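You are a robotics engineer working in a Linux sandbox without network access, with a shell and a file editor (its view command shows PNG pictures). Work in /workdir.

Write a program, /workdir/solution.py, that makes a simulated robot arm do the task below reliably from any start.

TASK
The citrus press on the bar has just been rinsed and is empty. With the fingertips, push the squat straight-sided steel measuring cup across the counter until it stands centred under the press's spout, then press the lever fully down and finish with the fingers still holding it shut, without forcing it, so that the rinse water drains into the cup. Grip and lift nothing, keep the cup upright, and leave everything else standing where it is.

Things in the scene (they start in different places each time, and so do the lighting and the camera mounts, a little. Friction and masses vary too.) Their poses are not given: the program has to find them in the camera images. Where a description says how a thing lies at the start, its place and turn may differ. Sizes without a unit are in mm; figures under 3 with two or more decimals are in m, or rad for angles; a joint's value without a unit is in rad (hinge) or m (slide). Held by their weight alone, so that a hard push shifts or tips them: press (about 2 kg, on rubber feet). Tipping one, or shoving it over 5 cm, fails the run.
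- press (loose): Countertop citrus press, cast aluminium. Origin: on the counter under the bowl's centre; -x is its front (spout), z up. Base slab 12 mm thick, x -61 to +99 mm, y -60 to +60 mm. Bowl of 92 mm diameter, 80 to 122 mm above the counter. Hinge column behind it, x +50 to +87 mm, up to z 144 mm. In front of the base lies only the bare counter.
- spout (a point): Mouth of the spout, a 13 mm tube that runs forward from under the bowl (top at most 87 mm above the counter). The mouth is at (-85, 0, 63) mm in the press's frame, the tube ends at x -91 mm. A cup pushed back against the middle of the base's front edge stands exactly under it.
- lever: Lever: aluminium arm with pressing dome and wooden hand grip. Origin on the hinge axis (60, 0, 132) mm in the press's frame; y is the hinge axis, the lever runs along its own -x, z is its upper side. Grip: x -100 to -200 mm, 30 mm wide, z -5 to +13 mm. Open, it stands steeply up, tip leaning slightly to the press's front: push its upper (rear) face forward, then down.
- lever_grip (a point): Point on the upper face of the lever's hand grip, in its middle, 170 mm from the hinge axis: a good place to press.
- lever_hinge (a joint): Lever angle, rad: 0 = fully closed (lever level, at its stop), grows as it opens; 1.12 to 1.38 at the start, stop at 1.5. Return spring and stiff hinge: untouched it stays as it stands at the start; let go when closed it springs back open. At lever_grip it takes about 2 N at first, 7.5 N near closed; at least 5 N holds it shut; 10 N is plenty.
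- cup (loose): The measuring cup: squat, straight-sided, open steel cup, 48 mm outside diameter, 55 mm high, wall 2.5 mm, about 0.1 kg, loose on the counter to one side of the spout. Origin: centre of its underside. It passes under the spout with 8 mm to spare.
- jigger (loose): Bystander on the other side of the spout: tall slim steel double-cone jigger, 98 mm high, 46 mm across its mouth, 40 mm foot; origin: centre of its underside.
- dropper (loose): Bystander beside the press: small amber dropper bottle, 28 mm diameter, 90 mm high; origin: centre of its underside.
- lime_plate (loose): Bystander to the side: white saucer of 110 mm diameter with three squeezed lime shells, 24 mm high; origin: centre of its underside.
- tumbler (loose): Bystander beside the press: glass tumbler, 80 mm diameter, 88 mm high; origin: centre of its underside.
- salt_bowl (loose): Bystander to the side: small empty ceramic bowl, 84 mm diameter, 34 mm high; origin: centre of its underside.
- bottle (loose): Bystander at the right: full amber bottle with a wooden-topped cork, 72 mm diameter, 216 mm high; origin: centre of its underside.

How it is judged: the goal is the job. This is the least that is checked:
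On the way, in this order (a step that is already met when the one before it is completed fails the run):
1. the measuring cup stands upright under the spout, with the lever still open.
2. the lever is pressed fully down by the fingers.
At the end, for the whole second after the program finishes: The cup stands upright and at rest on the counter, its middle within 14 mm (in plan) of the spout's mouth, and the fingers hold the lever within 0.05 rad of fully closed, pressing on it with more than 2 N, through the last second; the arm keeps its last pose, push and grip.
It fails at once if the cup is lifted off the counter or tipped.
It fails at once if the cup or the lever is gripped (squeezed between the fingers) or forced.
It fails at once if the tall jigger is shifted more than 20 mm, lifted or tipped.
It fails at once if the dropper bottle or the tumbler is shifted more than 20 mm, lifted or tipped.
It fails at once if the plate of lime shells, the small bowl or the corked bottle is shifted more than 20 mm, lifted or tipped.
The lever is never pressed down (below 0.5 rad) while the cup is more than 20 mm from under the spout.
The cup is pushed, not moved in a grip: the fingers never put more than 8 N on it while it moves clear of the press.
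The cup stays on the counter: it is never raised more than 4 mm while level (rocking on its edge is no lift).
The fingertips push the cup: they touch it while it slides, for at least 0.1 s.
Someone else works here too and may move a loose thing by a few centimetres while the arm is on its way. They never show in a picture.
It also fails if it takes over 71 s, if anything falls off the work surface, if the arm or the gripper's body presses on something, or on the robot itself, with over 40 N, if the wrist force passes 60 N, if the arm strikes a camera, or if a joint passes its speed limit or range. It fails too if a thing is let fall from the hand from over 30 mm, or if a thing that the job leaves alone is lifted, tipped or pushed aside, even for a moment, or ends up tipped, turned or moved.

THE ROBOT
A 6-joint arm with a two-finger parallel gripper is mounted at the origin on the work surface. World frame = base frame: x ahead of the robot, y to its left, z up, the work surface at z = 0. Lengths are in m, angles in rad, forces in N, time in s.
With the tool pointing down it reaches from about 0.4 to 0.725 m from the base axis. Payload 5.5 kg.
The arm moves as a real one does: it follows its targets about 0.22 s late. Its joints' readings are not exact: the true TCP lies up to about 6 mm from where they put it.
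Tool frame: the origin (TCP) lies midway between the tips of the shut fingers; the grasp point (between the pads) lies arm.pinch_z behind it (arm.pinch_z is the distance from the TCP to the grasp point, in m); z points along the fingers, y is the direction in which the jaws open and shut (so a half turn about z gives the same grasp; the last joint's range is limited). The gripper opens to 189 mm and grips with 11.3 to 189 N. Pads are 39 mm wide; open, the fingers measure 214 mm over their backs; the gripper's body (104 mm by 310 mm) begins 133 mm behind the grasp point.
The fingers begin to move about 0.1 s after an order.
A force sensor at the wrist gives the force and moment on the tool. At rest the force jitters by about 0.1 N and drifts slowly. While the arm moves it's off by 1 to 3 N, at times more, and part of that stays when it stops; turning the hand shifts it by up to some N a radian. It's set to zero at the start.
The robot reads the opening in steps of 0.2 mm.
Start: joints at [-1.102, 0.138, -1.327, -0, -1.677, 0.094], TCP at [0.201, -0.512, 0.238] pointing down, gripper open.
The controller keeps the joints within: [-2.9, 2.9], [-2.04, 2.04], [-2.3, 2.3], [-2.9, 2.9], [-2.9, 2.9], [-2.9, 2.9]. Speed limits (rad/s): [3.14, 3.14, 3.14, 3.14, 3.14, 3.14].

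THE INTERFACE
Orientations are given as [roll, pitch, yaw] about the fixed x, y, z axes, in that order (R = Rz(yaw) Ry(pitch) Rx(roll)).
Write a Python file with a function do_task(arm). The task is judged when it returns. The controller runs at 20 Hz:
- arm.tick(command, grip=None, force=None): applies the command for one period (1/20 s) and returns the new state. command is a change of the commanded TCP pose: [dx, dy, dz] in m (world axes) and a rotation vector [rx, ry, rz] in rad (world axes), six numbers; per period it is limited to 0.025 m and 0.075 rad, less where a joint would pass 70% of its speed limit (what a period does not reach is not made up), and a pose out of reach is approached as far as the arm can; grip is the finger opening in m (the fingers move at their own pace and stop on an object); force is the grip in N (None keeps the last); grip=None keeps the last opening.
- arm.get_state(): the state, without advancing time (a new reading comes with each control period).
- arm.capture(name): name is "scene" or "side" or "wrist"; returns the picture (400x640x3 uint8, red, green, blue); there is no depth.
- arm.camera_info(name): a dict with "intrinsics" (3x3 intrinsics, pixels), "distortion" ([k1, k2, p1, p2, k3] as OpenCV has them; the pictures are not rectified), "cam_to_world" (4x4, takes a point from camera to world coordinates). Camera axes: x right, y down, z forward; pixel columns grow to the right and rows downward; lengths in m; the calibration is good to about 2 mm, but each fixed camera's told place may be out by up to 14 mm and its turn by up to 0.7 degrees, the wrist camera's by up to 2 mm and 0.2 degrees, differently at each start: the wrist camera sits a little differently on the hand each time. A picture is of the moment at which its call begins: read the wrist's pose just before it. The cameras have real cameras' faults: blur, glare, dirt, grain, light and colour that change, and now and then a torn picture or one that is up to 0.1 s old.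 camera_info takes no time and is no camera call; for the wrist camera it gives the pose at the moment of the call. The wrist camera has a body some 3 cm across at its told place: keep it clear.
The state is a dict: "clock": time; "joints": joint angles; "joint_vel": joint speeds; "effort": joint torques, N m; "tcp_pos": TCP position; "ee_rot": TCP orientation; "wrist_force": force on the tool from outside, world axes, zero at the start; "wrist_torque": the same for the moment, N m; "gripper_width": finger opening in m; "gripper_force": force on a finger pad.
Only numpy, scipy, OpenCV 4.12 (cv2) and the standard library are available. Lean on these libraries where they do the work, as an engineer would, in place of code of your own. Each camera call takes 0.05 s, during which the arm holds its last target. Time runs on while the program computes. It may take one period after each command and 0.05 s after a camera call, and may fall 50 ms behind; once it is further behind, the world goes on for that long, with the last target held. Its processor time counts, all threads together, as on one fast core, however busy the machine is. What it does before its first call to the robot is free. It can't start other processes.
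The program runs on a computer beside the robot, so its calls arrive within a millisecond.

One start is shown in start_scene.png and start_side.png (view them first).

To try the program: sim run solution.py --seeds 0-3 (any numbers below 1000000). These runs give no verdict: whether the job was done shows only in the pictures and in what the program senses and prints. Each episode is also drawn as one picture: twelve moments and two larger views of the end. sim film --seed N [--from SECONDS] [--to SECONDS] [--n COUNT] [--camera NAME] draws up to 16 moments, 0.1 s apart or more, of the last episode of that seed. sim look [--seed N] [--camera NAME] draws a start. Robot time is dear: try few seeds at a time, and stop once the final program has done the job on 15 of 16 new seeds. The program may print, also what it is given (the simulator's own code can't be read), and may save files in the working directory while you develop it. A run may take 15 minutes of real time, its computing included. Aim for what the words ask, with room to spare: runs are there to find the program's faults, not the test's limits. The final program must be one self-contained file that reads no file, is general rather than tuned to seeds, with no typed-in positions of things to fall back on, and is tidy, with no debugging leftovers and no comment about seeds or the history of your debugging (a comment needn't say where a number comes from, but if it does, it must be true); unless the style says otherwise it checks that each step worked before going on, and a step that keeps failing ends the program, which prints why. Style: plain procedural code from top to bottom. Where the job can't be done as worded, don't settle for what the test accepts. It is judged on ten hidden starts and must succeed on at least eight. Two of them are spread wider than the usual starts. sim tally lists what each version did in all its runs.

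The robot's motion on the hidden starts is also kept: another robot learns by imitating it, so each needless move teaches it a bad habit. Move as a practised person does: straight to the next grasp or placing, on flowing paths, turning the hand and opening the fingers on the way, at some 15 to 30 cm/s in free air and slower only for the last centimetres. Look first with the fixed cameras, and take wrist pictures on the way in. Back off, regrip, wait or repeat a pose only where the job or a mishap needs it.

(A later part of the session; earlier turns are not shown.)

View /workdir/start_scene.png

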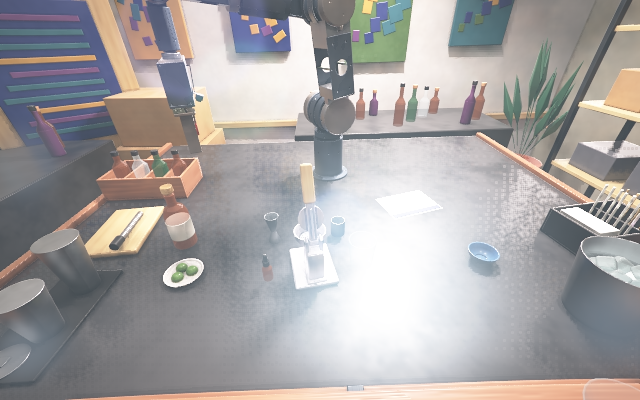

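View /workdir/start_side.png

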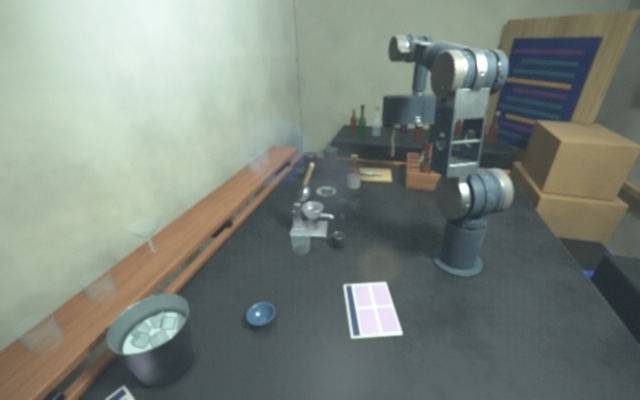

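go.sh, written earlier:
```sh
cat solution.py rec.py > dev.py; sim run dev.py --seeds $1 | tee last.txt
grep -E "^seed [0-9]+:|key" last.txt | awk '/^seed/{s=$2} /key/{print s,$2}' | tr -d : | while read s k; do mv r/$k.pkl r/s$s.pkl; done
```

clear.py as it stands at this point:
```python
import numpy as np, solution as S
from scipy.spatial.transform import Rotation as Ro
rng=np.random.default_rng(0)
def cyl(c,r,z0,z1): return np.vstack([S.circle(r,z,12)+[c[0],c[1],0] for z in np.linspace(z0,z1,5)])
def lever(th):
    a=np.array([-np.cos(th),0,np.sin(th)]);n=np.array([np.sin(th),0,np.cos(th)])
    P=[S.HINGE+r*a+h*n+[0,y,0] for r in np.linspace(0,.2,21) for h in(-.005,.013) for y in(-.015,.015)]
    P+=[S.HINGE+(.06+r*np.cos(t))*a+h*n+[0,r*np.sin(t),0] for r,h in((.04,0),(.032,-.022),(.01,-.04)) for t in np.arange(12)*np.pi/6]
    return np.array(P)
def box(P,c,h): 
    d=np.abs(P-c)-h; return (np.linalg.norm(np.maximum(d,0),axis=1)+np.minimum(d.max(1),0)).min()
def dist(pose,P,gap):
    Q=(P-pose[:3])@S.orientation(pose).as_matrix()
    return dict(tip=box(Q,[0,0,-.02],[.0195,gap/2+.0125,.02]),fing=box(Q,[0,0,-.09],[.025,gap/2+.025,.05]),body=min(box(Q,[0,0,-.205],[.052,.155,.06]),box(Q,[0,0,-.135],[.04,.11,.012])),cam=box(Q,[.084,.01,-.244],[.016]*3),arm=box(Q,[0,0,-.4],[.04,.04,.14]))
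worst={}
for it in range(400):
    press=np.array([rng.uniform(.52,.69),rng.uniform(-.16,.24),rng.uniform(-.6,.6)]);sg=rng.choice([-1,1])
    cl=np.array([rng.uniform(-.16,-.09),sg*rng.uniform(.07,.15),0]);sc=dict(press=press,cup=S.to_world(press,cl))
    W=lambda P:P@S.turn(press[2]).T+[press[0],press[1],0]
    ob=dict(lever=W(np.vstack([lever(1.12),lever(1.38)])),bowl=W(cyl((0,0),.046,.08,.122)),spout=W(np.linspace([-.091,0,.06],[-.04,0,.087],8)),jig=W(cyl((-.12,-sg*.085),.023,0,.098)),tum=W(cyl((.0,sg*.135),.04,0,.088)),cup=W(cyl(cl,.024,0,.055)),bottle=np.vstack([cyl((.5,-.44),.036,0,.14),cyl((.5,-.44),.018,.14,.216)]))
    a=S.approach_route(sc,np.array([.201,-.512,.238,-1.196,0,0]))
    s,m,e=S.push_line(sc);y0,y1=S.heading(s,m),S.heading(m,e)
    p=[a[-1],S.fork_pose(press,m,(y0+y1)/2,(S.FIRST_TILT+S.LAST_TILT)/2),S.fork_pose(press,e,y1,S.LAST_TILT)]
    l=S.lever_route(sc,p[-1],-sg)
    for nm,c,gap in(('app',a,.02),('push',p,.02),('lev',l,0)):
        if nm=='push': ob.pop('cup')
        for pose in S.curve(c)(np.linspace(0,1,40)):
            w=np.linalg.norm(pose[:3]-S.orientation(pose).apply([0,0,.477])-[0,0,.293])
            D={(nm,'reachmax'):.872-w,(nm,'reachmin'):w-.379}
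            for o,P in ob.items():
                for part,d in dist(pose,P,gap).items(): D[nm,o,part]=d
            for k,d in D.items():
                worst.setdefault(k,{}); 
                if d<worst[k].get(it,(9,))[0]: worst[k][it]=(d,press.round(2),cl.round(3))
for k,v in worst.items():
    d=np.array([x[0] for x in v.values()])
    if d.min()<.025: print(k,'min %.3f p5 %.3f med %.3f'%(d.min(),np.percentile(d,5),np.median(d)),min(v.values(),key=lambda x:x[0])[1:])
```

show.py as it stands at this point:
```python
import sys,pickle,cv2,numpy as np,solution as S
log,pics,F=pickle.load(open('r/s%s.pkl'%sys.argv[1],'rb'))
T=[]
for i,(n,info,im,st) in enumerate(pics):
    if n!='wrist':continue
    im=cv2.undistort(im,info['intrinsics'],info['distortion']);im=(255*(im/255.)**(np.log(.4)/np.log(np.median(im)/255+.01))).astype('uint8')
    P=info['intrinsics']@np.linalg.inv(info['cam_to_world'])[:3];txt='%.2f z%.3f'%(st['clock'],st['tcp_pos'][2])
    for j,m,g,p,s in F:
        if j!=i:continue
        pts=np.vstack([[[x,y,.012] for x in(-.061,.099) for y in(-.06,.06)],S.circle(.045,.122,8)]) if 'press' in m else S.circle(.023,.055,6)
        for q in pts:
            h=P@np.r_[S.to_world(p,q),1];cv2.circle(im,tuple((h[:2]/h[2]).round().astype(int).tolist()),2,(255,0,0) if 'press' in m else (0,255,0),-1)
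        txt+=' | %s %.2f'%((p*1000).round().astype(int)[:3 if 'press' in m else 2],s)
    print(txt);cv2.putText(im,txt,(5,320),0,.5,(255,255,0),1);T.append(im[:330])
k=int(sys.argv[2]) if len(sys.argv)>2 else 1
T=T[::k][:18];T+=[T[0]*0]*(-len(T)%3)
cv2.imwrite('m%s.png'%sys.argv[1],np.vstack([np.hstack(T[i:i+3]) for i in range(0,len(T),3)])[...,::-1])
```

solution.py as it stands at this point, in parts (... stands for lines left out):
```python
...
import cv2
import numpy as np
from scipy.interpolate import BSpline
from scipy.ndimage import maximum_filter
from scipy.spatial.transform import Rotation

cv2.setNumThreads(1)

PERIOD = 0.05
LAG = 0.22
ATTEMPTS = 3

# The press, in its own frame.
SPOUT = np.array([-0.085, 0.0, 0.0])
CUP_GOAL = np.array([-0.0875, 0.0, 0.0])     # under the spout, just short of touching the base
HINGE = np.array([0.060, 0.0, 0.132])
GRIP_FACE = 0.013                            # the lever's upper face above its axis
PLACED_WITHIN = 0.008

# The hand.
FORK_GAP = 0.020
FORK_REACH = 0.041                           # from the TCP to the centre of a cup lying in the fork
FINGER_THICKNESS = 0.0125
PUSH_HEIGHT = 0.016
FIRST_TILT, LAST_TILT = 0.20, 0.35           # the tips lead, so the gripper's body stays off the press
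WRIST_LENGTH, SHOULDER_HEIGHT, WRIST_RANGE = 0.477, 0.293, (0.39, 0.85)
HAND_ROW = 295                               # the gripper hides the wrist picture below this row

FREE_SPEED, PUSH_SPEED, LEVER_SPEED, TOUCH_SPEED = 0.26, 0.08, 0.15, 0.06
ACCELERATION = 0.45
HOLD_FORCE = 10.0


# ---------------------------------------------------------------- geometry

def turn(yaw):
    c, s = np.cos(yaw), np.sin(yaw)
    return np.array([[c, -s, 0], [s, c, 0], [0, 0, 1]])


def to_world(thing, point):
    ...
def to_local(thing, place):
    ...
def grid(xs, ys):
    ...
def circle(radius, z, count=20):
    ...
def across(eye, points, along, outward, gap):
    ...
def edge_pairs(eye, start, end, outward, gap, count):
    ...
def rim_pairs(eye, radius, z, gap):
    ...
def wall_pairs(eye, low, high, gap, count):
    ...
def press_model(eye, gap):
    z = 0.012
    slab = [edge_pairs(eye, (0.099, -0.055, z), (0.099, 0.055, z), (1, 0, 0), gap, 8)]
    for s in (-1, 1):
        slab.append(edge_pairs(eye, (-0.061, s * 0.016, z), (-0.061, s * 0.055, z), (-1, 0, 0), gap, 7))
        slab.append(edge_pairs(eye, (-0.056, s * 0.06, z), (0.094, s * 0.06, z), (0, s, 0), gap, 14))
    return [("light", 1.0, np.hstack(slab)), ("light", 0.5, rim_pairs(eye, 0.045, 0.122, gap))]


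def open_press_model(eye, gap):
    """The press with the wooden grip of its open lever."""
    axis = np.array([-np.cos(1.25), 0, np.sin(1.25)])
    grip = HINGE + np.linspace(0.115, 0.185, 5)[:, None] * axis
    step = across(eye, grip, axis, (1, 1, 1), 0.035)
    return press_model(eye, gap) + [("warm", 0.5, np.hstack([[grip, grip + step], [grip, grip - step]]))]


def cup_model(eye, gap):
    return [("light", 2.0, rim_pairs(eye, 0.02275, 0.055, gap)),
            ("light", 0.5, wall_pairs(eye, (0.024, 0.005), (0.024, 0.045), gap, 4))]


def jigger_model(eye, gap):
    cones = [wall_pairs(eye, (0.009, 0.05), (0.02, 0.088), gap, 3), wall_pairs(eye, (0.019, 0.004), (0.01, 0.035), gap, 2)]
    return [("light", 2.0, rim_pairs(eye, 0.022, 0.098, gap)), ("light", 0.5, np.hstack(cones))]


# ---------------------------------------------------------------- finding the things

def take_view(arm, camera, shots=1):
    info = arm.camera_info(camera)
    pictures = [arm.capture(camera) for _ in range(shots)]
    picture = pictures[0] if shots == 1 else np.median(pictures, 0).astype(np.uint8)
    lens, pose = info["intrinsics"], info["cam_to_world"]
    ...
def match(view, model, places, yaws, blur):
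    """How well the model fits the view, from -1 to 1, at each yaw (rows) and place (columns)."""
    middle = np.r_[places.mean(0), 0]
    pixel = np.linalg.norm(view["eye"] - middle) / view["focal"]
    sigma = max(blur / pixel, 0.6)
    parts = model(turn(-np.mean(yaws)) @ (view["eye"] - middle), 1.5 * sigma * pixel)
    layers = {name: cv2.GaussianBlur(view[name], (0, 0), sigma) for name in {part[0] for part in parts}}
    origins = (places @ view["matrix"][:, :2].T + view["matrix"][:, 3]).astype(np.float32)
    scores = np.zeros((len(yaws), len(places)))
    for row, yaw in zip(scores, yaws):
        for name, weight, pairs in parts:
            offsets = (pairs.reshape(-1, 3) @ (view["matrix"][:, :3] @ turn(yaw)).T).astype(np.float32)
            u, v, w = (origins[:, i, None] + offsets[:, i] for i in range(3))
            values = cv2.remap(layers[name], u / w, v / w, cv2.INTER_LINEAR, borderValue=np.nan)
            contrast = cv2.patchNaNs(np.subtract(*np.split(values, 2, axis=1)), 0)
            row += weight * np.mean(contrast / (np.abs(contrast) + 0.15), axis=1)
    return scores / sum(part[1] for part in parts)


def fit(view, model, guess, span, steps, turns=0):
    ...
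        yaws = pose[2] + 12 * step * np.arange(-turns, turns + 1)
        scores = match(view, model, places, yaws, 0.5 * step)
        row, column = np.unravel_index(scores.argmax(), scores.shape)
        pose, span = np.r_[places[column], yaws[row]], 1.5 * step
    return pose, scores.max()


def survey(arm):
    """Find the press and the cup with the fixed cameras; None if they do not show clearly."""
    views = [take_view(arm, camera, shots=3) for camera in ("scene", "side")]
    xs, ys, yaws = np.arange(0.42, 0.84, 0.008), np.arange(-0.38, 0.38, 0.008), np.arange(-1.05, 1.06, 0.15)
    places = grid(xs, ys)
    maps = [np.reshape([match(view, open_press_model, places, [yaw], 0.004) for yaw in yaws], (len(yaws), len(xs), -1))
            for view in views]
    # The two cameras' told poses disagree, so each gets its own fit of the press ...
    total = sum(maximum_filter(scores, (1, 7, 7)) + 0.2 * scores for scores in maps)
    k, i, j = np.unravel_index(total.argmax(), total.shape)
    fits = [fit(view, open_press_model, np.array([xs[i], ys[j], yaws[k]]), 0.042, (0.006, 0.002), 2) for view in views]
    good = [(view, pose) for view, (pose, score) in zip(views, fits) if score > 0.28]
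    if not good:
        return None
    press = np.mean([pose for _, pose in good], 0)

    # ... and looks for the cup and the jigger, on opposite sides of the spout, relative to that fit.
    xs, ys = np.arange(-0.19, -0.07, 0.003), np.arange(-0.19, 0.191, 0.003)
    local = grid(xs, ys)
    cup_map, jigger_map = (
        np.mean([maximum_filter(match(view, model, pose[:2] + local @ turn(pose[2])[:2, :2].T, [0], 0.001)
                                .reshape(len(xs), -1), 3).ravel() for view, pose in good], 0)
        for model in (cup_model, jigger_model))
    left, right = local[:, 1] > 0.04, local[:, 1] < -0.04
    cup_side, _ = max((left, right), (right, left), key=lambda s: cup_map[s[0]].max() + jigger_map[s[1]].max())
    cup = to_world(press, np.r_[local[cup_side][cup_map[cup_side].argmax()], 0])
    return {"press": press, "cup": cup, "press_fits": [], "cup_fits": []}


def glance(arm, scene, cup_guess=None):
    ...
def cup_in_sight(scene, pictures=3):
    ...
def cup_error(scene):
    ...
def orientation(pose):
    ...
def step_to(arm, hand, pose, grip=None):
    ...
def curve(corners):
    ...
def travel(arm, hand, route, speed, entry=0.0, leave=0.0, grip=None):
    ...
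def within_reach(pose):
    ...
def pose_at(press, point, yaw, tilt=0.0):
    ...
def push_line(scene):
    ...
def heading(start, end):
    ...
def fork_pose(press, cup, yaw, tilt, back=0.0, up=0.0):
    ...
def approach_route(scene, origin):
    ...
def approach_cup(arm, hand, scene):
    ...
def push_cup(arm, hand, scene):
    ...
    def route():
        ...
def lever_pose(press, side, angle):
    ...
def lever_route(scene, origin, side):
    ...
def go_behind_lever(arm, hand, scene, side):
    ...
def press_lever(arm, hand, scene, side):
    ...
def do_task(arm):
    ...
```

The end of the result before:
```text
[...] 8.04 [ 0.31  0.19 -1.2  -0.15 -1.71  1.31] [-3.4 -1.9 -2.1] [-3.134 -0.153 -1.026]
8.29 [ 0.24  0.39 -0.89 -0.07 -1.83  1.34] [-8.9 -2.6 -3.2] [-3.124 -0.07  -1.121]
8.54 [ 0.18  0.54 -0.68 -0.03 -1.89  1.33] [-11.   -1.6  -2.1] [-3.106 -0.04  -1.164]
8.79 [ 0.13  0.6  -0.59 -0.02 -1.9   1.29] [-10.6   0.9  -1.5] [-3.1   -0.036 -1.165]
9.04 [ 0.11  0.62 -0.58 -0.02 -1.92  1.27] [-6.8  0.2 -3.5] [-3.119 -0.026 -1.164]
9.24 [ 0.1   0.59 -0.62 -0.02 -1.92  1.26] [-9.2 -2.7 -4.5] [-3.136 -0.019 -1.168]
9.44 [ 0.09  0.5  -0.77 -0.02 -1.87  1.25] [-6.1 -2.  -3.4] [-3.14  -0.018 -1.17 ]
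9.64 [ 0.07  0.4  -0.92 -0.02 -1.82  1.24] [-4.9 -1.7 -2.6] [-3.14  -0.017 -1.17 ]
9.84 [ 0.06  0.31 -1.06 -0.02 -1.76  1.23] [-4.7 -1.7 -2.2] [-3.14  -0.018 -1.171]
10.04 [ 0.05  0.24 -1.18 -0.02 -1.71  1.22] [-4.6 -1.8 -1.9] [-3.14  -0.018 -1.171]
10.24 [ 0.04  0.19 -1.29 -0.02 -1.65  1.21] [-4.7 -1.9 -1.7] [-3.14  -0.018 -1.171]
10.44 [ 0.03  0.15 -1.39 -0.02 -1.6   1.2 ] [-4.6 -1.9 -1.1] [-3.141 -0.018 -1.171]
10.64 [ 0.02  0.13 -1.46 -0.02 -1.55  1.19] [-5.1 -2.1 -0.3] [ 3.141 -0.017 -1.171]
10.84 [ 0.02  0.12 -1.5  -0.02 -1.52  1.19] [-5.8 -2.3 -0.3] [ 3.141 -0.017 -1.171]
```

```bash
cd /workdir; python3 - <<'E'
s=open('solution.py').read()
s=s.replace("sigma = max(blur / pixel, 0.6)","sigma = max(blur / pixel, 0.0009 / pixel, 0.6)").replace("1.5 * sigma * pixel)","max(1.5 * sigma * pixel, 0.0023))")
a=s.index('def cup_model');b=s.index('# ---------------------------------------------------------------- finding')
s=s[:a]+'''def vessel_model(eye, gap, rim, walls):
    """A bright rim, and the dark walls under it if they are seen from the side."""
    model = [("light", 2.0, rim_pairs(eye, *rim, gap))]
    if np.hypot(*eye[:2]) > 0.7 * eye[2]:
        model.append(("light", 0.5, np.hstack([wall_pairs(eye, low, high, gap, 4) for low, high in walls])))
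    return model


def cup_model(eye, gap):
    return vessel_model(eye, gap, (0.02275, CUP_HEIGHT), [((0.024, 0.005), (0.024, 0.045))])


def jigger_model(eye, gap):
    return vessel_model(eye, gap, (0.022, JIGGER_HEIGHT), [((0.009, 0.05), (0.02, 0.088)), ((0.019, 0.004), (0.01, 0.035))])


'''+s[b:]
s=s.replace("PLACED_WITHIN = 0.008\n","PLACED_WITHIN = 0.008\nCUP_HEIGHT, JIGGER_HEIGHT = 0.055, 0.098\n")
open('solution.py','w').write(s)
E
cat > t4.py <<'E'
exec(open('t3.py').read().split('src=')[0])
def both(v,p,z):
    out=[]
    for m,h in((S.cup_model,.055),(S.jigger_model,.098)):
        q=np.r_[p[:2],z];q=v['eye']+(q-v['eye'])*(v['eye'][2]-h)/(v['eye'][2]-z);q[2]=0
        out.append(S.fit(v,m,q,.004,(.001,))[1])
    return np.round(out,2).tolist()
for d in D:
    for v,pg,cg in d[:14]:
        p,_=S.fit(v,S.press_model,pg,.048,(.006,.002,.0007),2)
        c,s=S.fit(v,S.cup_model,cg,.057,(.003,.001))
        j,sj=S.fit(v,S.jigger_model,S.to_world(p,[-.12,-np.sign(S.to_local(d[0][1],d[0][2])[1])*.1,0]),.04,(.003,.001))
        print(round(v['eye'][2],2),'cup',both(v,c,.055),'jig',both(v,j,.098) if sj>.3 else '')
E
python3 t4.py
```

```text
0.53 cup [0.81, 0.18] jig 
0.46 cup [0.76, 0.17] jig [0.52, 0.5]
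0.35 cup [0.76, 0.19] jig 
0.51 cup [0.79, 0.18] jig [0.83, 0.79]
0.52 cup [0.79, 0.44] jig [0.72, 0.63]
0.52 cup [0.81, 0.33] jig [0.73, 0.63]
0.51 cup [0.78, 0.27] jig [0.63, 0.45]
0.49 cup [0.76, 0.18] jig 
0.46 cup [0.77, 0.17] jig 
0.42 cup [0.74, 0.2] jig 
0.38 cup [0.74, 0.18] jig 
0.34 cup [0.7, 0.17] jig 
0.3 cup [0.73, 0.16] jig 
0.28 cup [0.76, 0.18] jig 
0.27 cup [0.75, 0.22] jig 
0.27 cup [0.72, 0.23] jig 
0.27 cup [0.75, 0.21] jig 
0.27 cup [0.76, 0.19] jig 
0.52 cup [0.15, 0.15] jig [0.75, 0.57]
0.51 cup [0.41, 0.23] jig [0.76, 0.57]
0.51 cup [0.55, 0.13] jig [0.77, 0.64]
0.5 cup [0.59, 0.2] jig [0.77, 0.62]
0.49 cup [0.6, 0.2] jig [0.56, 0.46]
0.46 cup [0.61, 0.18] jig 
0.42 cup [0.65, 0.21] jig 
0.38 cup [0.65, 0.16] jig 
0.36 cup [0.67, 0.17] jig 
0.34 cup [0.67, 0.2] jig 
0.33 cup [0.61, 0.18] jig 
0.32 cup [0.43, 0.21] jig 
0.32 cup [0.33, 0.23] jig
```

```bash
cd /workdir; cat > t4.py <<'E'
exec(open('t3.py').read().split('src=')[0])
def rad(v,p,z,r0):
    rs=r0+np.arange(-.003,.0031,.0001)
    s=[S.fit(v,lambda e,g:[("light",1,S.rim_pairs(e,r,z,g))],p,.002,(.0005,))[1] for r in rs]
    return round(rs[np.argmax(s)]*1000,1),round(max(s),2)
for d in D:
    print()
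    for v,pg,cg in d[:24]:
        p,_=S.fit(v,S.press_model,pg,.048,(.006,.002,.0007),2)
        c,s=S.fit(v,S.cup_model,cg,.057,(.003,.001))
        j,sj=S.fit(v,S.jigger_model,S.to_world(p,[-.12,-np.sign(S.to_local(d[0][1],d[0][2])[1])*.1,0]),.04,(.003,.001))
        print(round(v['eye'][2],2),'cup',*rad(v,c,.055,.02275),'bowl',*rad(v,p*[1,1,0],.122,.045),'jig',*(rad(v,j,.098,.022) if sj>.3 else ''))
E
python3 t4.py
```

```text

0.53 cup 22.3 0.82 bowl 42.0 0.0 jig
0.46 cup 22.0 0.81 bowl 42.6 0.27 jig 20.6 0.54
0.35 cup 22.1 0.81 bowl 42.0 0.0 jig
0.51 cup 22.1 0.81 bowl 42.5 0.63 jig 21.2 0.84

0.52 cup 22.2 0.8 bowl 42.8 0.32 jig 20.8 0.75
0.52 cup 22.2 0.83 bowl 42.1 0.52 jig 20.8 0.75
0.51 cup 22.1 0.81 bowl 42.0 0.61 jig 20.5 0.65
0.49 cup 22.0 0.8 bowl 42.0 0.51 jig
0.46 cup 22.0 0.8 bowl 43.1 0.38 jig
0.42 cup 22.0 0.81 bowl 44.1 0.18 jig
0.38 cup 22.0 0.81 bowl 42.0 0.0 jig
0.34 cup 21.9 0.81 bowl 42.0 0.0 jig
0.3 cup 22.0 0.81 bowl 42.0 0.0 jig
0.28 cup 22.1 0.8 bowl 42.0 0.0 jig
0.27 cup 22.0 0.81 bowl 42.0 0.0 jig
0.27 cup 21.9 0.81 bowl 42.0 0.0 jig
0.27 cup 21.9 0.81 bowl 48.0 0.02 jig
0.27 cup 22.0 0.81 bowl 45.1 0.16 jig
0.28 cup 22.0 0.81 bowl 42.6 0.32 jig
0.28 cup 21.9 0.78 bowl 42.7 0.4 jig
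0.28 cup 21.0 0.55 bowl 42.6 0.38 jig
0.27 cup 21.9 0.59 bowl 43.0 0.36 jig
0.27 cup 22.0 0.62 bowl 42.9 0.33 jig
0.27 cup 22.0 0.61 bowl 42.8 0.33 jig
0.4 cup 22.2 0.62 bowl 44.8 0.6 jig 21.9 0.77
0.46 cup 22.0 0.64 bowl 43.5 0.54 jig 21.1 0.77
0.51 cup 21.7 0.59 bowl 43.3 0.48 jig 21.1 0.77
0.55 cup 21.7 0.59 bowl 42.0 0.31 jig 21.0 0.77

0.52 cup 20.9 0.16 bowl 42.3 0.62 jig 20.8 0.77
0.51 cup 21.7 0.48 bowl 42.3 0.63 jig 20.7 0.78
0.51 cup 21.6 0.7 bowl 42.2 0.67 jig 20.7 0.78
0.5 cup 21.7 0.71 bowl 42.1 0.67 jig 20.7 0.79
0.49 cup 21.7 0.74 bowl 42.0 0.59 jig 20.4 0.58
0.46 cup 21.7 0.76 bowl 42.1 0.3 jig
0.42 cup 21.7 0.77 bowl 47.3 0.0 jig
0.38 cup 21.8 0.78 bowl 42.0 0.0 jig
0.36 cup 21.8 0.78 bowl 42.0 0.0 jig
0.34 cup 21.8 0.78 bowl 42.0 0.0 jig
0.33 cup 21.7 0.77 bowl 42.0 0.0 jig
0.32 cup 21.5 0.68 bowl 42.0 0.0 jig
0.32 cup 20.5 0.47 bowl 42.0 0.0 jig
```

```bash
cd /workdir; python3 - <<'E'
s=open('solution.py').read()
s=s.replace("(0.02275, CUP","(0.022, CUP").replace("(0.022, JIGGER","(0.0208, JIGGER").replace("rim_pairs(eye, 0.045,","rim_pairs(eye, 0.043,")
s=s.replace("LAG = 0.22\n","").replace("PLACED_WITHIN = 0.008\n","PLACED_WITHIN = 0.009\n")
s=s.replace("PUSH_HEIGHT = 0.016","PUSH_HEIGHT = 0.017")
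s=s.replace("WRIST_LENGTH, SHOULDER_HEIGHT, WRIST_RANGE = 0.477, 0.293, (0.39, 0.85)\n","")
a=s.index("FREE_SPEED, PUSH");b=s.index("# ---------------------------------------------------------------- geometry")
s=s[:a]+'''# The arm.
SHOULDER_HEIGHT, UPPER_ARM, FOREARM, WRIST_TO_TCP = 0.293, 0.3725, 0.4994, 0.477
WRIST_RANGE = (0.39, 0.84)                   # usable distances from the shoulder to the wrist

FREE_SPEED, PUSH_SPEED, LEVER_SPEED, TOUCH_SPEED, CREEP_SPEED = 0.26, 0.08, 0.15, 0.06, 0.0035
ACCELERATION = 0.45
STOP_FORCE = 2.0                             # what the lever's stop takes, on top of its spring


'''+s[b:]
a=s.index('def survey')
s=s[:a]+'''def find_vessels(sightings):
    """Places of the cup and the jigger in the press's frame, from (view, press pose in that view) pairs."""
    xs, ys = np.arange(-0.20, -0.06, 0.003), np.arange(-0.195, 0.196, 0.003)
    local = grid(xs, ys)
    cup_map, jigger_map = (
        sum(maximum_filter(match(view, model, press[:2] + local @ turn(press[2])[:2, :2].T, [0], 0.001)
                           .reshape(len(xs), -1), 3).ravel() for view, press in sightings)
        for model in (cup_model, jigger_model))
    # Their rims look alike, but they stand on opposite sides of the spout.
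    layouts = [(cup_map * (side * local[:, 1] > 0), jigger_map * (side * local[:, 1] < -0.04)) for side in (1, -1)]
    best = max(layouts, key=lambda maps: maps[0].max() + maps[1].max())
    return [np.r_[local[scores.argmax()], 0] for scores in best]


def new_scene(sightings):
    press = np.mean([pose for _, pose in sightings], 0)
    cup, jigger = (to_world(press, place) for place in find_vessels(sightings))
    return {"press": press, "cup": cup, "jigger": jigger, "press_fits": [], "cup_fits": []}


def survey(arm):
    """The scene as the fixed cameras show it; None if the press does not show clearly."""
    views = [take_view(arm, camera, shots=3) for camera in ("scene", "side")]
    xs, ys, yaws = np.arange(0.42, 0.84, 0.008), np.arange(-0.38, 0.38, 0.008), np.arange(-1.05, 1.06, 0.15)
    places = grid(xs, ys)
    maps = [np.reshape([match(view, open_press_model, places, [yaw], 0.004) for yaw in yaws], (len(yaws), len(xs), -1))
            for view in views]
    # The two cameras' told poses disagree by centimetres, so each gets its own fit of the press.
    total = sum(maximum_filter(scores, (1, 7, 7)) + 0.2 * scores for scores in maps)
    k, i, j = np.unravel_index(total.argmax(), total.shape)
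    fits = [fit(view, open_press_model, np.array([xs[i], ys[j], yaws[k]]), 0.054, (0.006, 0.002), 2) for view in views]
    sightings = [(view, pose) for view, (pose, score) in zip(views, fits) if score > 0.28]
    return new_scene(sightings) if sightings else None


def glance(arm, scene, cup_guess=None):
    """Update the scene from one wrist picture; return where it shows the cup, or None.

    Each estimate is the median of the last three fits, which outvotes a torn or late picture.
    """
    view = take_view(arm, "wrist")
    press, score = fit(view, press_model, scene["press"], 0.054, (0.006, 0.002, 0.0007), 2)
    if score > 0.3:
        scene["press_fits"].append(press)
        scene["press"] = np.median(scene["press_fits"][-3:], 0)

    cup, score = fit(view, cup_model, scene["cup"] if cup_guess is None else cup_guess, 0.06, (0.003, 0.001))
    nearer = (JIGGER_HEIGHT - CUP_HEIGHT) / (view["eye"][2] - CUP_HEIGHT)
    _, as_jigger = fit(view, jigger_model, cup + nearer * (view["eye"] - cup) * [1, 1, 0], 0.003, (0.001,))
    scene["cup_fits"].append(cup if score > max(0.33, as_jigger - 0.03) else None)
    seen = [place for place in scene["cup_fits"] if place is not None]
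    if seen:
        scene["cup"] = np.median(seen[-3:], 0)
    return scene["cup_fits"][-1]


def cup_in_sight(scene, pictures):
    return sum(place is not None for place in scene["cup_fits"][-pictures:]) >= 2


def cup_error(scene):
    return np.linalg.norm(to_local(scene["press"], scene["cup"]) - SPOUT)


# ---------------------------------------------------------------- moving

def orientation(pose):
    return Rotation.from_euler("xyz", pose[..., [5, 4, 3]] * [1, -1, 1] + [np.pi, 0, 0])


def shoulder_to_wrist(pose):
    return pose[..., :3] - orientation(pose).apply([0, 0, WRIST_TO_TCP]) - [0, 0, SHOULDER_HEIGHT]


def within_reach(pose):
    """The pose, its hand leant towards or away from the robot just as far as the arm's reach needs."""
    pose = pose.copy()
    for _ in range(20):
        wrist = shoulder_to_wrist(pose)
        excess = np.linalg.norm(wrist) - np.clip(np.linalg.norm(wrist), *WRIST_RANGE)
        if abs(excess) < 0.001:
            break
        outward = turn(-pose[3]) @ wrist / np.hypot(*wrist[:2])
        pose[4:] += np.clip(2 * excess, -0.02, 0.02) * outward[:2]
    return pose


def pose_at(press, point, yaw, tilt=0.0):
    """A hand pose from a point and a yaw in the press's frame."""
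    return within_reach(np.r_[to_world(press, point), press[2] + yaw, tilt, 0])


def step_to(arm, hand, pose, grip=None):
    """Command one period towards pose; hand is the commanded pose and is updated in place."""
    change = pose - hand
    change /= max(1, np.linalg.norm(change[:3]) / 0.024, np.linalg.norm(change[3:]) / 0.07)
    rotation = (orientation(hand + change) * orientation(hand).inv()).as_rotvec()
    hand += change
    return arm.tick(np.r_[change[:3], rotation], grip=grip)


def curve(corners):
    """A smooth path from the first pose to the last, rounding the corners in between."""
    degree = min(3, len(corners) - 1)
    knots = np.r_[[0] * degree, np.linspace(0, 1, len(corners) - degree + 1), [1] * degree]
    return BSpline(knots, np.array(corners), degree)


def timetable(poses, speed, entry, leave):
    """When to pass each pose: ramping up from entry, down to leave, and easy on the wrist and elbow."""
    reach = np.linalg.norm(shoulder_to_wrist(poses), axis=1)
    elbow = np.arccos(np.clip((reach ** 2 - UPPER_ARM ** 2 - FOREARM ** 2) / (2 * UPPER_ARM * FOREARM), -1, 1))
    lengths = np.linalg.norm(np.diff(poses, axis=0) * [1, 1, 1, 0.2, 0.2, 0.2], axis=1)
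    covered = np.cumsum(lengths) - lengths / 2
    speeds = np.sqrt(np.minimum(entry ** 2 + 2 * ACCELERATION * covered,
                                leave ** 2 + ACCELERATION * (lengths.sum() - covered)))
    return np.r_[0, np.cumsum(np.maximum(lengths / np.clip(speeds, 1e-3, speed), np.abs(np.diff(elbow)) / 1.1))]


def travel(arm, hand, route, speed, entry=0.0, leave=0.0, grip=None):
    """Follow the curve of route(), which may change on the way; yields the state each period.

    The fingers go to the opening grip once the hand is well above the cup. Time lost to a
    picture is made up over the next two periods.
    """
    corners = np.array(route())
    shares = np.linspace(0, 1, 200)
    times = timetable(curve(corners)(shares), speed, entry, leave)
    clock, elapsed, owed = arm.get_state()["clock"] - PERIOD, 0.0, 0.0
    while elapsed < times[-1]:
        now = arm.get_state()["clock"]
        clock, owed = now, min(owed + now - clock, 2 * PERIOD)
        stride = min(owed, 1.5 * PERIOD)
        elapsed, owed = elapsed + stride, owed - stride
        corners += 0.3 * (np.array(route()) - corners)
        pose = curve(corners)(np.interp(elapsed, times, shares))
        yield step_to(arm, hand, pose, grip if pose[2] > 0.1 else None)


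def backed_off(pose):
    """The pose drawn back from the cup and a little up."""
    return pose + np.r_[turn(pose[3]) @ [-0.035, 0, 0.02], 0, 0, 0]


def look_again(arm, hand, scene):
    """After a mishap: rise, view the front of the press from above and find everything afresh."""
    viewpoint = pose_at(scene["press"], [-0.18, 0, 0.25], 0.0, 0.3)
    top = max(0.27, hand[2] + 0.12)
    corners = [hand.copy(), backed_off(hand)] if hand[2] < 0.1 else [hand.copy()]
    corners += [within_reach(np.r_[pose[:2], top, pose[3:]]) for pose in (corners[-1], corners[-1], viewpoint)]
    for _ in travel(arm, hand, lambda: corners + [viewpoint], FREE_SPEED):
        pass
    for _ in range(10):
        state = step_to(arm, hand, hand)
    hand[:3] = state["tcp_pos"]
    view = take_view(arm, "wrist", shots=3)
    press, score = fit(view, press_model, scene["press"], 0.09, (0.006, 0.002, 0.0007), 5)
    if score > 0.3:
        scene.update(new_scene([(view, press)]))
    for _ in range(3):
        glance(arm, scene)


# ---------------------------------------------------------------- the cup

def push_line(scene):
    """Start, middle and end of the cup's way in the press's frame, bent if need be to miss the base."""
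    start = to_local(scene["press"], scene["cup"])
    middle = (start + CUP_GOAL) / 2
    if abs(start[1]) > 0.04:
        middle[0] = min(middle[0], -0.098 - 0.6 * max(start[0] + 0.09, 0))
    return start, middle, CUP_GOAL


def heading(start, end):
    return np.arctan2(end[1] - start[1], end[0] - start[0])


def fork_pose(press, cup, yaw, tilt, back=0.0, up=0.0):
    """The hand with its fork on a cup (press's frame), or drawn back and up from there."""
    return pose_at(press, cup + turn(yaw) @ [-FORK_REACH - back, 0, PUSH_HEIGHT + up], yaw, tilt)


def approach_route(scene, origin):
    """From origin, high over everything, down behind the cup and on in the direction of the push."""
    start, middle, _ = push_line(scene)
    press, yaw = scene["press"], heading(start, middle)
    above = fork_pose(press, start - [0.04, 0, 0], yaw, LAST_TILT, 0.04, 0.24)
    between = np.r_[(origin[:2] + above[:2]) / 2, 0.28, 0.35 * origin[3:] + 0.65 * above[3:]]
    return [origin, between, above] + [fork_pose(press, start, yaw, FIRST_TILT, back, up)
                                       for back, up in ((0.035, 0.1), (0.03, 0), (0.008, 0))]


def room_behind_cup(scene):
    landing = approach_route(scene, np.zeros(6))[-2:]
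    return all(np.linalg.norm(pose[:2] - scene["jigger"][:2]) > 0.06 for pose in landing)


def approach_cup(arm, hand, scene):
    """Bring the fork down behind the cup. Returns what went wrong, or None."""
    origin = hand.copy()
    moves = travel(arm, hand, lambda: approach_route(scene, origin), FREE_SPEED, leave=TOUCH_SPEED, grip=FORK_GAP)
    for count, state in enumerate(moves):
        if count % 3 == 0 and np.linalg.norm(state["tcp_pos"][:2] - scene["cup"][:2]) < 0.22:
            glance(arm, scene)
        if hand[2] < 0.11 and not (cup_in_sight(scene, 4) and scene["press_fits"]):
            return "the wrist camera does not show the cup and the press where they were expected"
        if np.linalg.norm(state["wrist_force"]) > 10:
            return "the hand met something on its way to the cup"
    return None


def push_cup(arm, hand, scene):
    """Slide the cup to the spout, watching both. Returns what went wrong, or None."""
    origin = hand.copy()
    start, middle, end = push_line(scene)
    first_yaw, last_yaw = heading(start, middle), heading(middle, end)
    offsets = [np.zeros(3)]                  # of the cup from its nominal place in the fork

    def route():
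        press = scene["press"]
        goal = end - turn(-press[2]) @ np.median(offsets[-5:], 0)
        return [origin, fork_pose(press, middle, (first_yaw + last_yaw) / 2, (FIRST_TILT + LAST_TILT) / 2),
                fork_pose(press, goal, last_yaw, LAST_TILT)]

    for count, state in enumerate(travel(arm, hand, route, PUSH_SPEED, entry=TOUCH_SPEED)):
        if np.linalg.norm(state["wrist_force"]) > 7:
            return "the cup does not slide freely"
        if count % 3 == 2:
            in_fork = to_world(np.r_[state["tcp_pos"][:2], state["ee_rot"][2]], [FORK_REACH, 0, 0])
            cup = glance(arm, scene, in_fork)
            if cup is not None and np.linalg.norm(cup - in_fork) < 0.008:
                offsets.append(cup - in_fork)
    # The arm trails its target; the cup is checked while it comes to rest.
    for count in range(8):
        step_to(arm, hand, hand)
        glance(arm, scene)
        if count >= 2 and cup_in_sight(scene, 3) and cup_error(scene) < PLACED_WITHIN:
            return None
    return "the cup did not end under the spout"


# ---------------------------------------------------------------- the lever

def lever_pose(press, side, angle):
    """The shut fingers with the front edge of their tips on the grip of a lever at this angle.

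    They creep a little towards the hinge on the way down, so their friction steadies the press.
    """
    radius = 0.172 + 0.003 * angle
    along, upward = np.array([-np.cos(angle), 0, np.sin(angle)]), np.array([np.sin(angle), 0, np.cos(angle)])
    edge = HINGE + radius * along + GRIP_FACE * upward
    return pose_at(press, edge + [FINGER_THICKNESS, 0, 0], side * np.pi / 2)


def lever_route(press, origin, side):
    """Back from the cup, up beside the lever and round behind its grip."""
    return [origin, backed_off(origin),
            pose_at(press, [-0.10, -side * 0.095, 0.24], origin[3] - press[2], LAST_TILT),
            pose_at(press, [0.03, -side * 0.09, 0.325], side * np.pi / 2),
            pose_at(press, [0.09, -side * 0.035, 0.315], side * np.pi / 2),
            lever_pose(press, side, 1.54), lever_pose(press, side, 1.46)]


def go_behind_lever(arm, hand, scene, side):
    """Move to the lever, shutting the fingers and watching the cup. Returns what went wrong, or None."""
    origin = hand.copy()
    scene["cup_fits"].clear()
    moves = travel(arm, hand, lambda: lever_route(scene["press"], origin, side), FREE_SPEED, leave=TOUCH_SPEED, grip=0.0)
    for count, state in enumerate(moves):
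        if count % 4 == 3 and state["tcp_pos"][2] > 0.04:
            glance(arm, scene)
        if np.linalg.norm(state["wrist_force"]) > 10:
            return "the hand met something on its way to the lever"
    if not cup_in_sight(scene, 20) or cup_error(scene) > PLACED_WITHIN + 0.003:
        return "the cup is no longer under the spout"
    return None


def feel_for_stop(arm, hand, lowest):
    """Creep down until the force jumps; return the spring's force just before, or None."""
    forces = []
    while hand[2] > lowest:
        state = arm.get_state()
        force = state["wrist_force"]
        spring = np.median(forces[-8:]) if len(forces) > 3 else 9.5
        if force[2] > max(spring, 5.0) + 1.2:
            hand_back = np.clip(state["tcp_pos"][2] - hand[2], 0.0005, 0.001)
            step_to(arm, hand, hand + [0, 0, hand_back, 0, 0, 0])
            return min(spring, 9.5)
        forces.append(force[2])
        step_to(arm, hand, hand + np.r_[GIVE * force[:2], -CREEP_SPEED * PERIOD, 0, 0, 0])
    return None


def press_lever(arm, hand, scene, side):
    """Take the lever down its arc and hold it lightly on its stop. Returns what went wrong, or None."""
    arc = [hand.copy()] + [lever_pose(scene["press"], side, angle) for angle in np.linspace(1.4, 0.04, 14)]
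    for state in travel(arm, hand, lambda: arc, LEVER_SPEED, entry=TOUCH_SPEED, leave=CREEP_SPEED):
        if np.linalg.norm(state["wrist_force"]) > 18:
            return "the lever does not go down freely"
    if state["wrist_force"][2] < 2.5:
        return "the fingers missed the lever"

    shut_height = HINGE[2] + GRIP_FACE
    spring = feel_for_stop(arm, hand, shut_height - 0.012)
    if spring is None:
        return "the lever's stop was not felt"
    wanted, steady = np.array([0, 0, spring + STOP_FORCE]), 0
    for _ in range(100):
        error = arm.get_state()["wrist_force"] - wanted
        steady = steady + 1 if abs(error[2]) < 0.8 else 0
        if steady == 6:
            return None
        step_to(arm, hand, hand + np.r_[GIVE * error * [1, 1, 2 if error[2] < -1.5 else 1], 0, 0, 0])
    return "the force on the lever does not settle"


# ---------------------------------------------------------------- the job

def do_task(arm):
    state = arm.get_state()
    roll, pitch, yaw = state["ee_rot"]
    hand = np.r_[state["tcp_pos"], yaw, -pitch, roll % (2 * np.pi) - np.pi]

    for _ in range(ATTEMPTS):
        scene = survey(arm)
        if scene is not None:
            break
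    else:
        print("Stopped: the fixed cameras do not show the press.")
        return

    for attempt in range(ATTEMPTS):
        trouble = None
        if attempt > 0:
            look_again(arm, hand, scene)
        if not cup_in_sight(scene, 3) or cup_error(scene) > PLACED_WITHIN:
            if not room_behind_cup(scene):
                print("Stopped: the jigger leaves no room for the fingers behind the cup.")
                return
            trouble = approach_cup(arm, hand, scene) or push_cup(arm, hand, scene)
        side = 1 if hand[3] > scene["press"][2] else -1
        trouble = trouble or go_behind_lever(arm, hand, scene, side) or press_lever(arm, hand, scene, side)
        if trouble is None:
            print(f"Done: the cup is {1000 * cup_error(scene):.0f} mm from the spout's mouth and the lever is "
                  f"held shut with {arm.get_state()['wrist_force'][2]:.1f} N.")
            return
        print(f"Attempt {attempt + 1}: {trouble}.")
    print(f"Stopped after {ATTEMPTS} attempts: {trouble}.")
'''
s=s.replace("STOP_FORCE = 2.0","GIVE = 4e-6                                  # how far the hand yields to a force, m per N and period\nSTOP_FORCE = 2.0")
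open('solution.py','w').write(s)
c=open('clear.py').read().replace("S.lever_route(sc,","S.lever_route(press,");open('clear.py','w').write(c)
c=open('show.py').read().replace("if j!=i:continue","if j!=i or 'jig' in m:continue");open('show.py','w').write(c)
E
cat > t5.py <<'E'
import pickle,numpy as np,solution as S
class A:
    def __init__(s,o): s.o=o;s.k=0
    def camera_info(s,n): return s.o[n][0]
    def capture(s,n): s.k+=1;return s.o[n][1][s.k%3]
_f=S.fit;L=[]
def fit(*a):
    r=_f(*a);L.append(r);return r
S.fit=fit
for line in open('seeds.txt'):
    sd,k=line.split();L.clear();sc=S.survey(A(pickle.load(open('f/%s.pkl'%k,'rb'))))
    print(sd,[(p.round(3).tolist(),round(float(s),2)) for p,s in L],S.to_local(sc['press'],sc['cup'])[:2].round(3),S.to_local(sc['press'],sc['jigger'])[:2].round(3),S.room_behind_cup(sc))
E
python3 t5.py; python3 clear.py | grep -v bottle
cat > summ.py <<'E'
import sys,pickle,numpy as np,solution as S
for sd in sys.argv[1:]:
    log,pics,F=pickle.load(open('r/s%s.pkl'%sd,'rb'))
    t=np.array([s['clock'] for _,s in log]);P=np.array([s['tcp_pos'] for _,s in log]);f=np.array([s['wrist_force'] for _,s in log]);C=np.array([c for c,_ in log])
    low=P[:,2]<.03; i=np.where(low)[0]
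    cup=[x for x in F if x[1]=='cup_model'];pr=[x for x in F if x[1]=='press_model']
    pre=[x[3] for x in cup if x[4]>.33 and pics[x[0]][3]['clock']<t[i[0]]] if len(i) else [np.zeros(3)]
    pg=np.array([x[3] for x in pr if x[4]>.3])
    creep=t[(P[:,2]<.153)&(t>t[P[:,2].argmax()])]
    print(sd,'T%.1f'%t[-1],'push z %.4f-%.4f F%.1f'%(P[low,2].min(),np.median(P[low,2]),np.linalg.norm(f[low],axis=1).max()) if len(i) else '','| stop z %.4f peakFz %.1f end'%(P[-1,2],f[:,2].max()),f[-1].round(1),'creep %.1fs'%np.ptp(creep) if len(creep) else '','loss',((C[-1]-P[-1])*1e3).round(1),'| cup score med %.2f rej %d/%d moved %.0f, survey err %.0f| press med %.2f range'%(np.median([x[4] for x in cup]),sum(x[4]<.33 for x in cup),len(cup),np.linalg.norm(np.ptp(pre,axis=0))*1e3,np.linalg.norm(pre[-1]-cup[0][2])*1e3,np.median([x[4] for x in pr])),(np.ptp(pg,axis=0)*1e3).round())
E
```

```text
0 [([0.588, -0.042, -0.45], 0.52), ([0.598, -0.012, -0.426], 0.43)] [-0.11   0.108] [-0.107 -0.063] True
1 [([0.634, -0.002, 0.252], 0.47), ([0.612, 0.012, 0.252], 0.54)] [-0.14  -0.099] [-0.125  0.117] True
2 [([0.646, 0.04, -0.15], 0.58), ([0.656, 0.06, -0.15], 0.43)] [-0.119 -0.105] [-0.113  0.084] True
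3 [([0.632, 0.032, 0.45], 0.27), ([0.646, -0.018, 0.402], 0.46)] [-0.128  0.099] [-0.143 -0.117] True
4 [([0.636, -0.066, -0.228], 0.47), ([0.652, -0.036, -0.252], 0.41)] [-0.134  0.126] [-0.125 -0.096] True
5 [([0.566, 0.118, -0.102], 0.59), ([0.562, 0.132, -0.102], 0.43)] [-0.128  0.093] [-0.104 -0.105] True
6 [([0.57, 0.032, 0.0], 0.49), ([0.576, 0.04, -0.024], 0.45)] [-0.14  -0.129] [-0.119  0.111] True
7 [([0.544, 0.054, 0.024], 0.6), ([0.556, 0.058, 0.048], 0.54)] [-0.128 -0.12 ] [-0.11   0.075] True
8 [([0.536, 0.234, 0.624], 0.46), ([0.508, 0.226, 0.648], 0.45)] [-0.128  0.099] [-0.128 -0.12 ] True
9 [([0.584, -0.074, 0.228], 0.58), ([0.584, -0.026, 0.252], 0.51)] [-0.125 -0.111] [-0.11   0.117] True
10 [([0.618, -0.148, -0.426], 0.48), ([0.614, -0.12, -0.45], 0.44)] [-0.134  0.117] [-0.101 -0.09 ] True
11 [([0.53, -0.052, -0.378], 0.53), ([0.554, -0.042, -0.45], 0.47)] [-0.107  0.081] [-0.122 -0.111] True
12 [([0.588, 0.03, -0.126], 0.55), ([0.58, 0.032, -0.126], 0.61)] [-0.11  -0.129] [-0.131  0.111] True
13 [([0.668, 0.062, -0.6], 0.5), ([0.662, 0.06, -0.624], 0.48)] [-0.11   0.105] [-0.104 -0.12 ] True
14 [([0.58, -0.102, 0.348], 0.54), ([0.588, -0.106, 0.372], 0.53)] [-0.122 -0.102] [-0.125  0.114] True
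15 [([0.612, 0.064, -0.396], 0.54), ([0.598, 0.082, -0.324], 0.44)] [-0.134  0.117] [-0.11  -0.093] True
16 [([0.548, 0.042, 0.096], 0.53), ([0.538, 0.018, 0.096], 0.5)] [-0.113 -0.12 ] [-0.137  0.123] True
17 [([0.62, -0.048, 0.0], 0.63), ([0.614, -0.056, 0.024], 0.5)] [-0.143 -0.12 ] [-0.128  0.096] True
18 [([0.616, 0.108, -0.174], 0.52), ([0.602, 0.132, -0.222], 0.4)] [-0.137 -0.114] [-0.119  0.105] True
19 [([0.62, -0.008, -0.474], 0.51), ([0.642, -0.006, -0.498], 0.51)] [-0.107 -0.093] [-0.119  0.114] True
20 [([0.602, 0.026, 0.198], 0.53), ([0.608, 0.03, 0.222], 0.56)] [-0.125 -0.108] [-0.134  0.075] True
21 [([0.56, 0.136, 0.048], 0.46), ([0.55, 0.152, 0.072], 0.54)] [-0.107  0.093] [-0.119 -0.123] True
22 [([0.62, -0.032, -0.174], 0.35), ([0.62, -0.026, -0.222], 0.5)] [-0.131 -0.102] [-0.104  0.123] True
23 [([0.614, -0.062, -0.474], 0.52), ([0.618, -0.058, -0.426], 0.51)] [-0.125 -0.111] [-0.11   0.081] True
('app', 'reachmax') min 0.019 p5 0.067 med 0.179 (array([ 0.69,  0.22, -0.42]), array([-0.092,  0.141,  0.   ]))
('app', 'reachmin') min 0.004 p5 0.010 med 0.145 (array([ 0.52, -0.15,  0.57]), array([-0.156,  0.123,  0.   ]))
('app', 'tum', 'tip') min 0.014 p5 0.031 med 0.075 (array([ 0.63, -0.09, -0.04]), array([-0.091, -0.071,  0.   ]))
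('app', 'tum', 'fing') min 0.001 p5 0.018 med 0.064 (array([ 0.63, -0.09, -0.04]), array([-0.091, -0.071,  0.   ]))
('app', 'cup', 'tip') min 0.003 p5 0.007 med 0.007 (array([ 0.52, -0.15,  0.57]), array([-0.156,  0.123,  0.   ]))
('app', 'cup', 'fing') min 0.001 p5 0.009 med 0.011 (array([ 0.52, -0.15,  0.57]), array([-0.156,  0.123,  0.   ]))
('push', 'reachmin') min 0.010 p5 0.011 med 0.151 (array([ 0.53,  0.08, -0.42]), array([-0.156, -0.136,  0.   ]))
('push', 'lever', 'body') min 0.023 p5 0.025 med 0.044 (array([0.63, 0.1 , 0.14]), array([-0.09 ,  0.148,  0.   ]))
('push', 'bowl', 'body') min 0.023 p5 0.028 med 0.036 (array([ 0.52,  0.15, -0.59]), array([-0.117, -0.118,  0.   ]))
('push', 'spout', 'fing') min 0.021 p5 0.029 med 0.030 (array([ 0.52, -0.08,  0.57]), array([-0.151,  0.07 ,  0.   ]))
('push', 'tum', 'tip') min 0.014 p5 0.030 med 0.064 (array([ 0.63, -0.09, -0.04]), array([-0.091, -0.071,  0.   ]))
('push', 'tum', 'fing') min 0.001 p5 0.018 med 0.051 (array([ 0.63, -0.09, -0.04]), array([-0.091, -0.071,  0.   ]))
('lev', 'reachmax') min 0.023 p5 0.031 med 0.032 (array([ 0.68, -0.13,  0.41]), array([-0.155, -0.098,  0.   ]))
('lev', 'reachmin') min 0.003 p5 0.010 med 0.153 (array([ 0.52, -0.08,  0.57]), array([-0.151,  0.07 ,  0.   ]))
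('lev', 'lever', 'tip') min 0.014 p5 0.014 med 0.015 (array([ 0.69,  0.22, -0.05]), array([-0.125,  0.112,  0.   ]))
('lev', 'lever', 'fing') min 0.011 p5 0.014 med 0.019 (array([ 0.69,  0.22, -0.05]), array([-0.125,  0.112,  0.   ]))
('lev', 'lever', 'body') min 0.023 p5 0.025 med 0.044 (array([0.63, 0.1 , 0.14]), array([-0.09 ,  0.148,  0.   ]))
('lev', 'bowl', 'body') min 0.023 p5 0.028 med 0.036 (array([ 0.52,  0.15, -0.59]), array([-0.117, -0.118,  0.   ]))
('lev', 'spout', 'fing') min 0.021 p5 0.029 med 0.030 (array([ 0.52, -0.08,  0.57]), array([-0.151,  0.07 ,  0.   ]))
```

```bash
cd /workdir; cat > t6.py <<'E'
exec(open('t5.py').read().split('_f=')[0])
import cv2
o=pickle.load(open('f/1.22660.pkl','rb'));v=S.take_view(A(o),'scene',3)
for m in(S.press_model,S.open_press_model): print(S.fit(v,m,np.array([.64,-.03,.4]),.04,(.004,.002),2))
cv2.imwrite('m.png',np.hstack([cv2.resize(i[120:330,250:450],None,fx=3,fy=3) for i in o['scene'][1]])[...,::-1])
E
python3 t6.py;  bash go.sh 4-6; python3 summ.py 4 5 6
```

View /workdir/m.png

```text
(array([ 0.65 , -0.008,  0.376]), np.float64(0.41871604323387146))
(array([ 0.674, -0.054,  0.544]), np.float64(0.22373477928340435))
seed 4: ran (20.57 s, 0.42 s of it while the program computed)
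  peaks (forces smoothed over 0.04 s; joint_speed as a share of its limit): {'wrist_N': 13.82, 'joint_speed': 0.34}
  printed:
    key 1.22332
    Done: the cup is 4 mm from the spout's mouth and the lever is held shut with 9.5 N.
seed 5: ran (22.33 s, 0.38 s of it while the program computed)
  peaks (forces smoothed over 0.04 s; joint_speed as a share of its limit): {'wrist_N': 15.2, 'joint_speed': 0.37}
  printed:
    key 1.21818
    Attempt 1: the cup did not end under the spout.
    Done: the cup is 6 mm from the spout's mouth and the lever is held shut with 9.5 N.
seed 6: ran (17.77 s, 0.37 s of it while the program computed)
  peaks (forces smoothed over 0.04 s; joint_speed as a share of its limit): {'wrist_N': 4.96, 'joint_speed': 0.59}
  printed:
    key 1.21157
    Attempt 1: the wrist camera does not show the cup and the press where they were expected.
    Attempt 2: the cup did not end under the spout.
    Stopped: the jigger leaves no room for the fingers behind the cup.
seed 4 drawn, picture: /workdir/pics/film_32_4.png
seed 5 drawn, picture: /workdir/pics/film_32_5.png
seed 6 drawn, picture: /workdir/pics/film_32_6.png
3 run
4 T19.2 push z 0.0153-0.0174 F3.3 | stop z 0.1412 peakFz 12.4 end [-1.8  0.3  9.5] creep 7.0s loss [-0.3  2.5 -2.4] | cup score med 0.72 rej 1/30 moved 4, survey err 25| press med 0.41 range [12.  6. 65.]
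5 T21.0 push z 0.0157-0.0174 F2.9 | stop z 0.1417 peakFz 14.0 end [-2.8 -0.5  9.5] creep 4.7s loss [-0.9  2.  -1.8] | cup score med 0.41 rej 10/40 moved 5, survey err 2| press med 0.42 range [ 5.  6. 56.]
6 T16.2 push z 0.0143-0.0146 F5.3 | stop z 0.2476 peakFz 6.1 end [-1.3 -0.3 -0.1] creep 4.5s loss [ -2.  -18.4   1.7] | cup score med 0.58 rej 9/42 moved 4, survey err 4| press med 0.41 range [ 3.  5. 59.]
```

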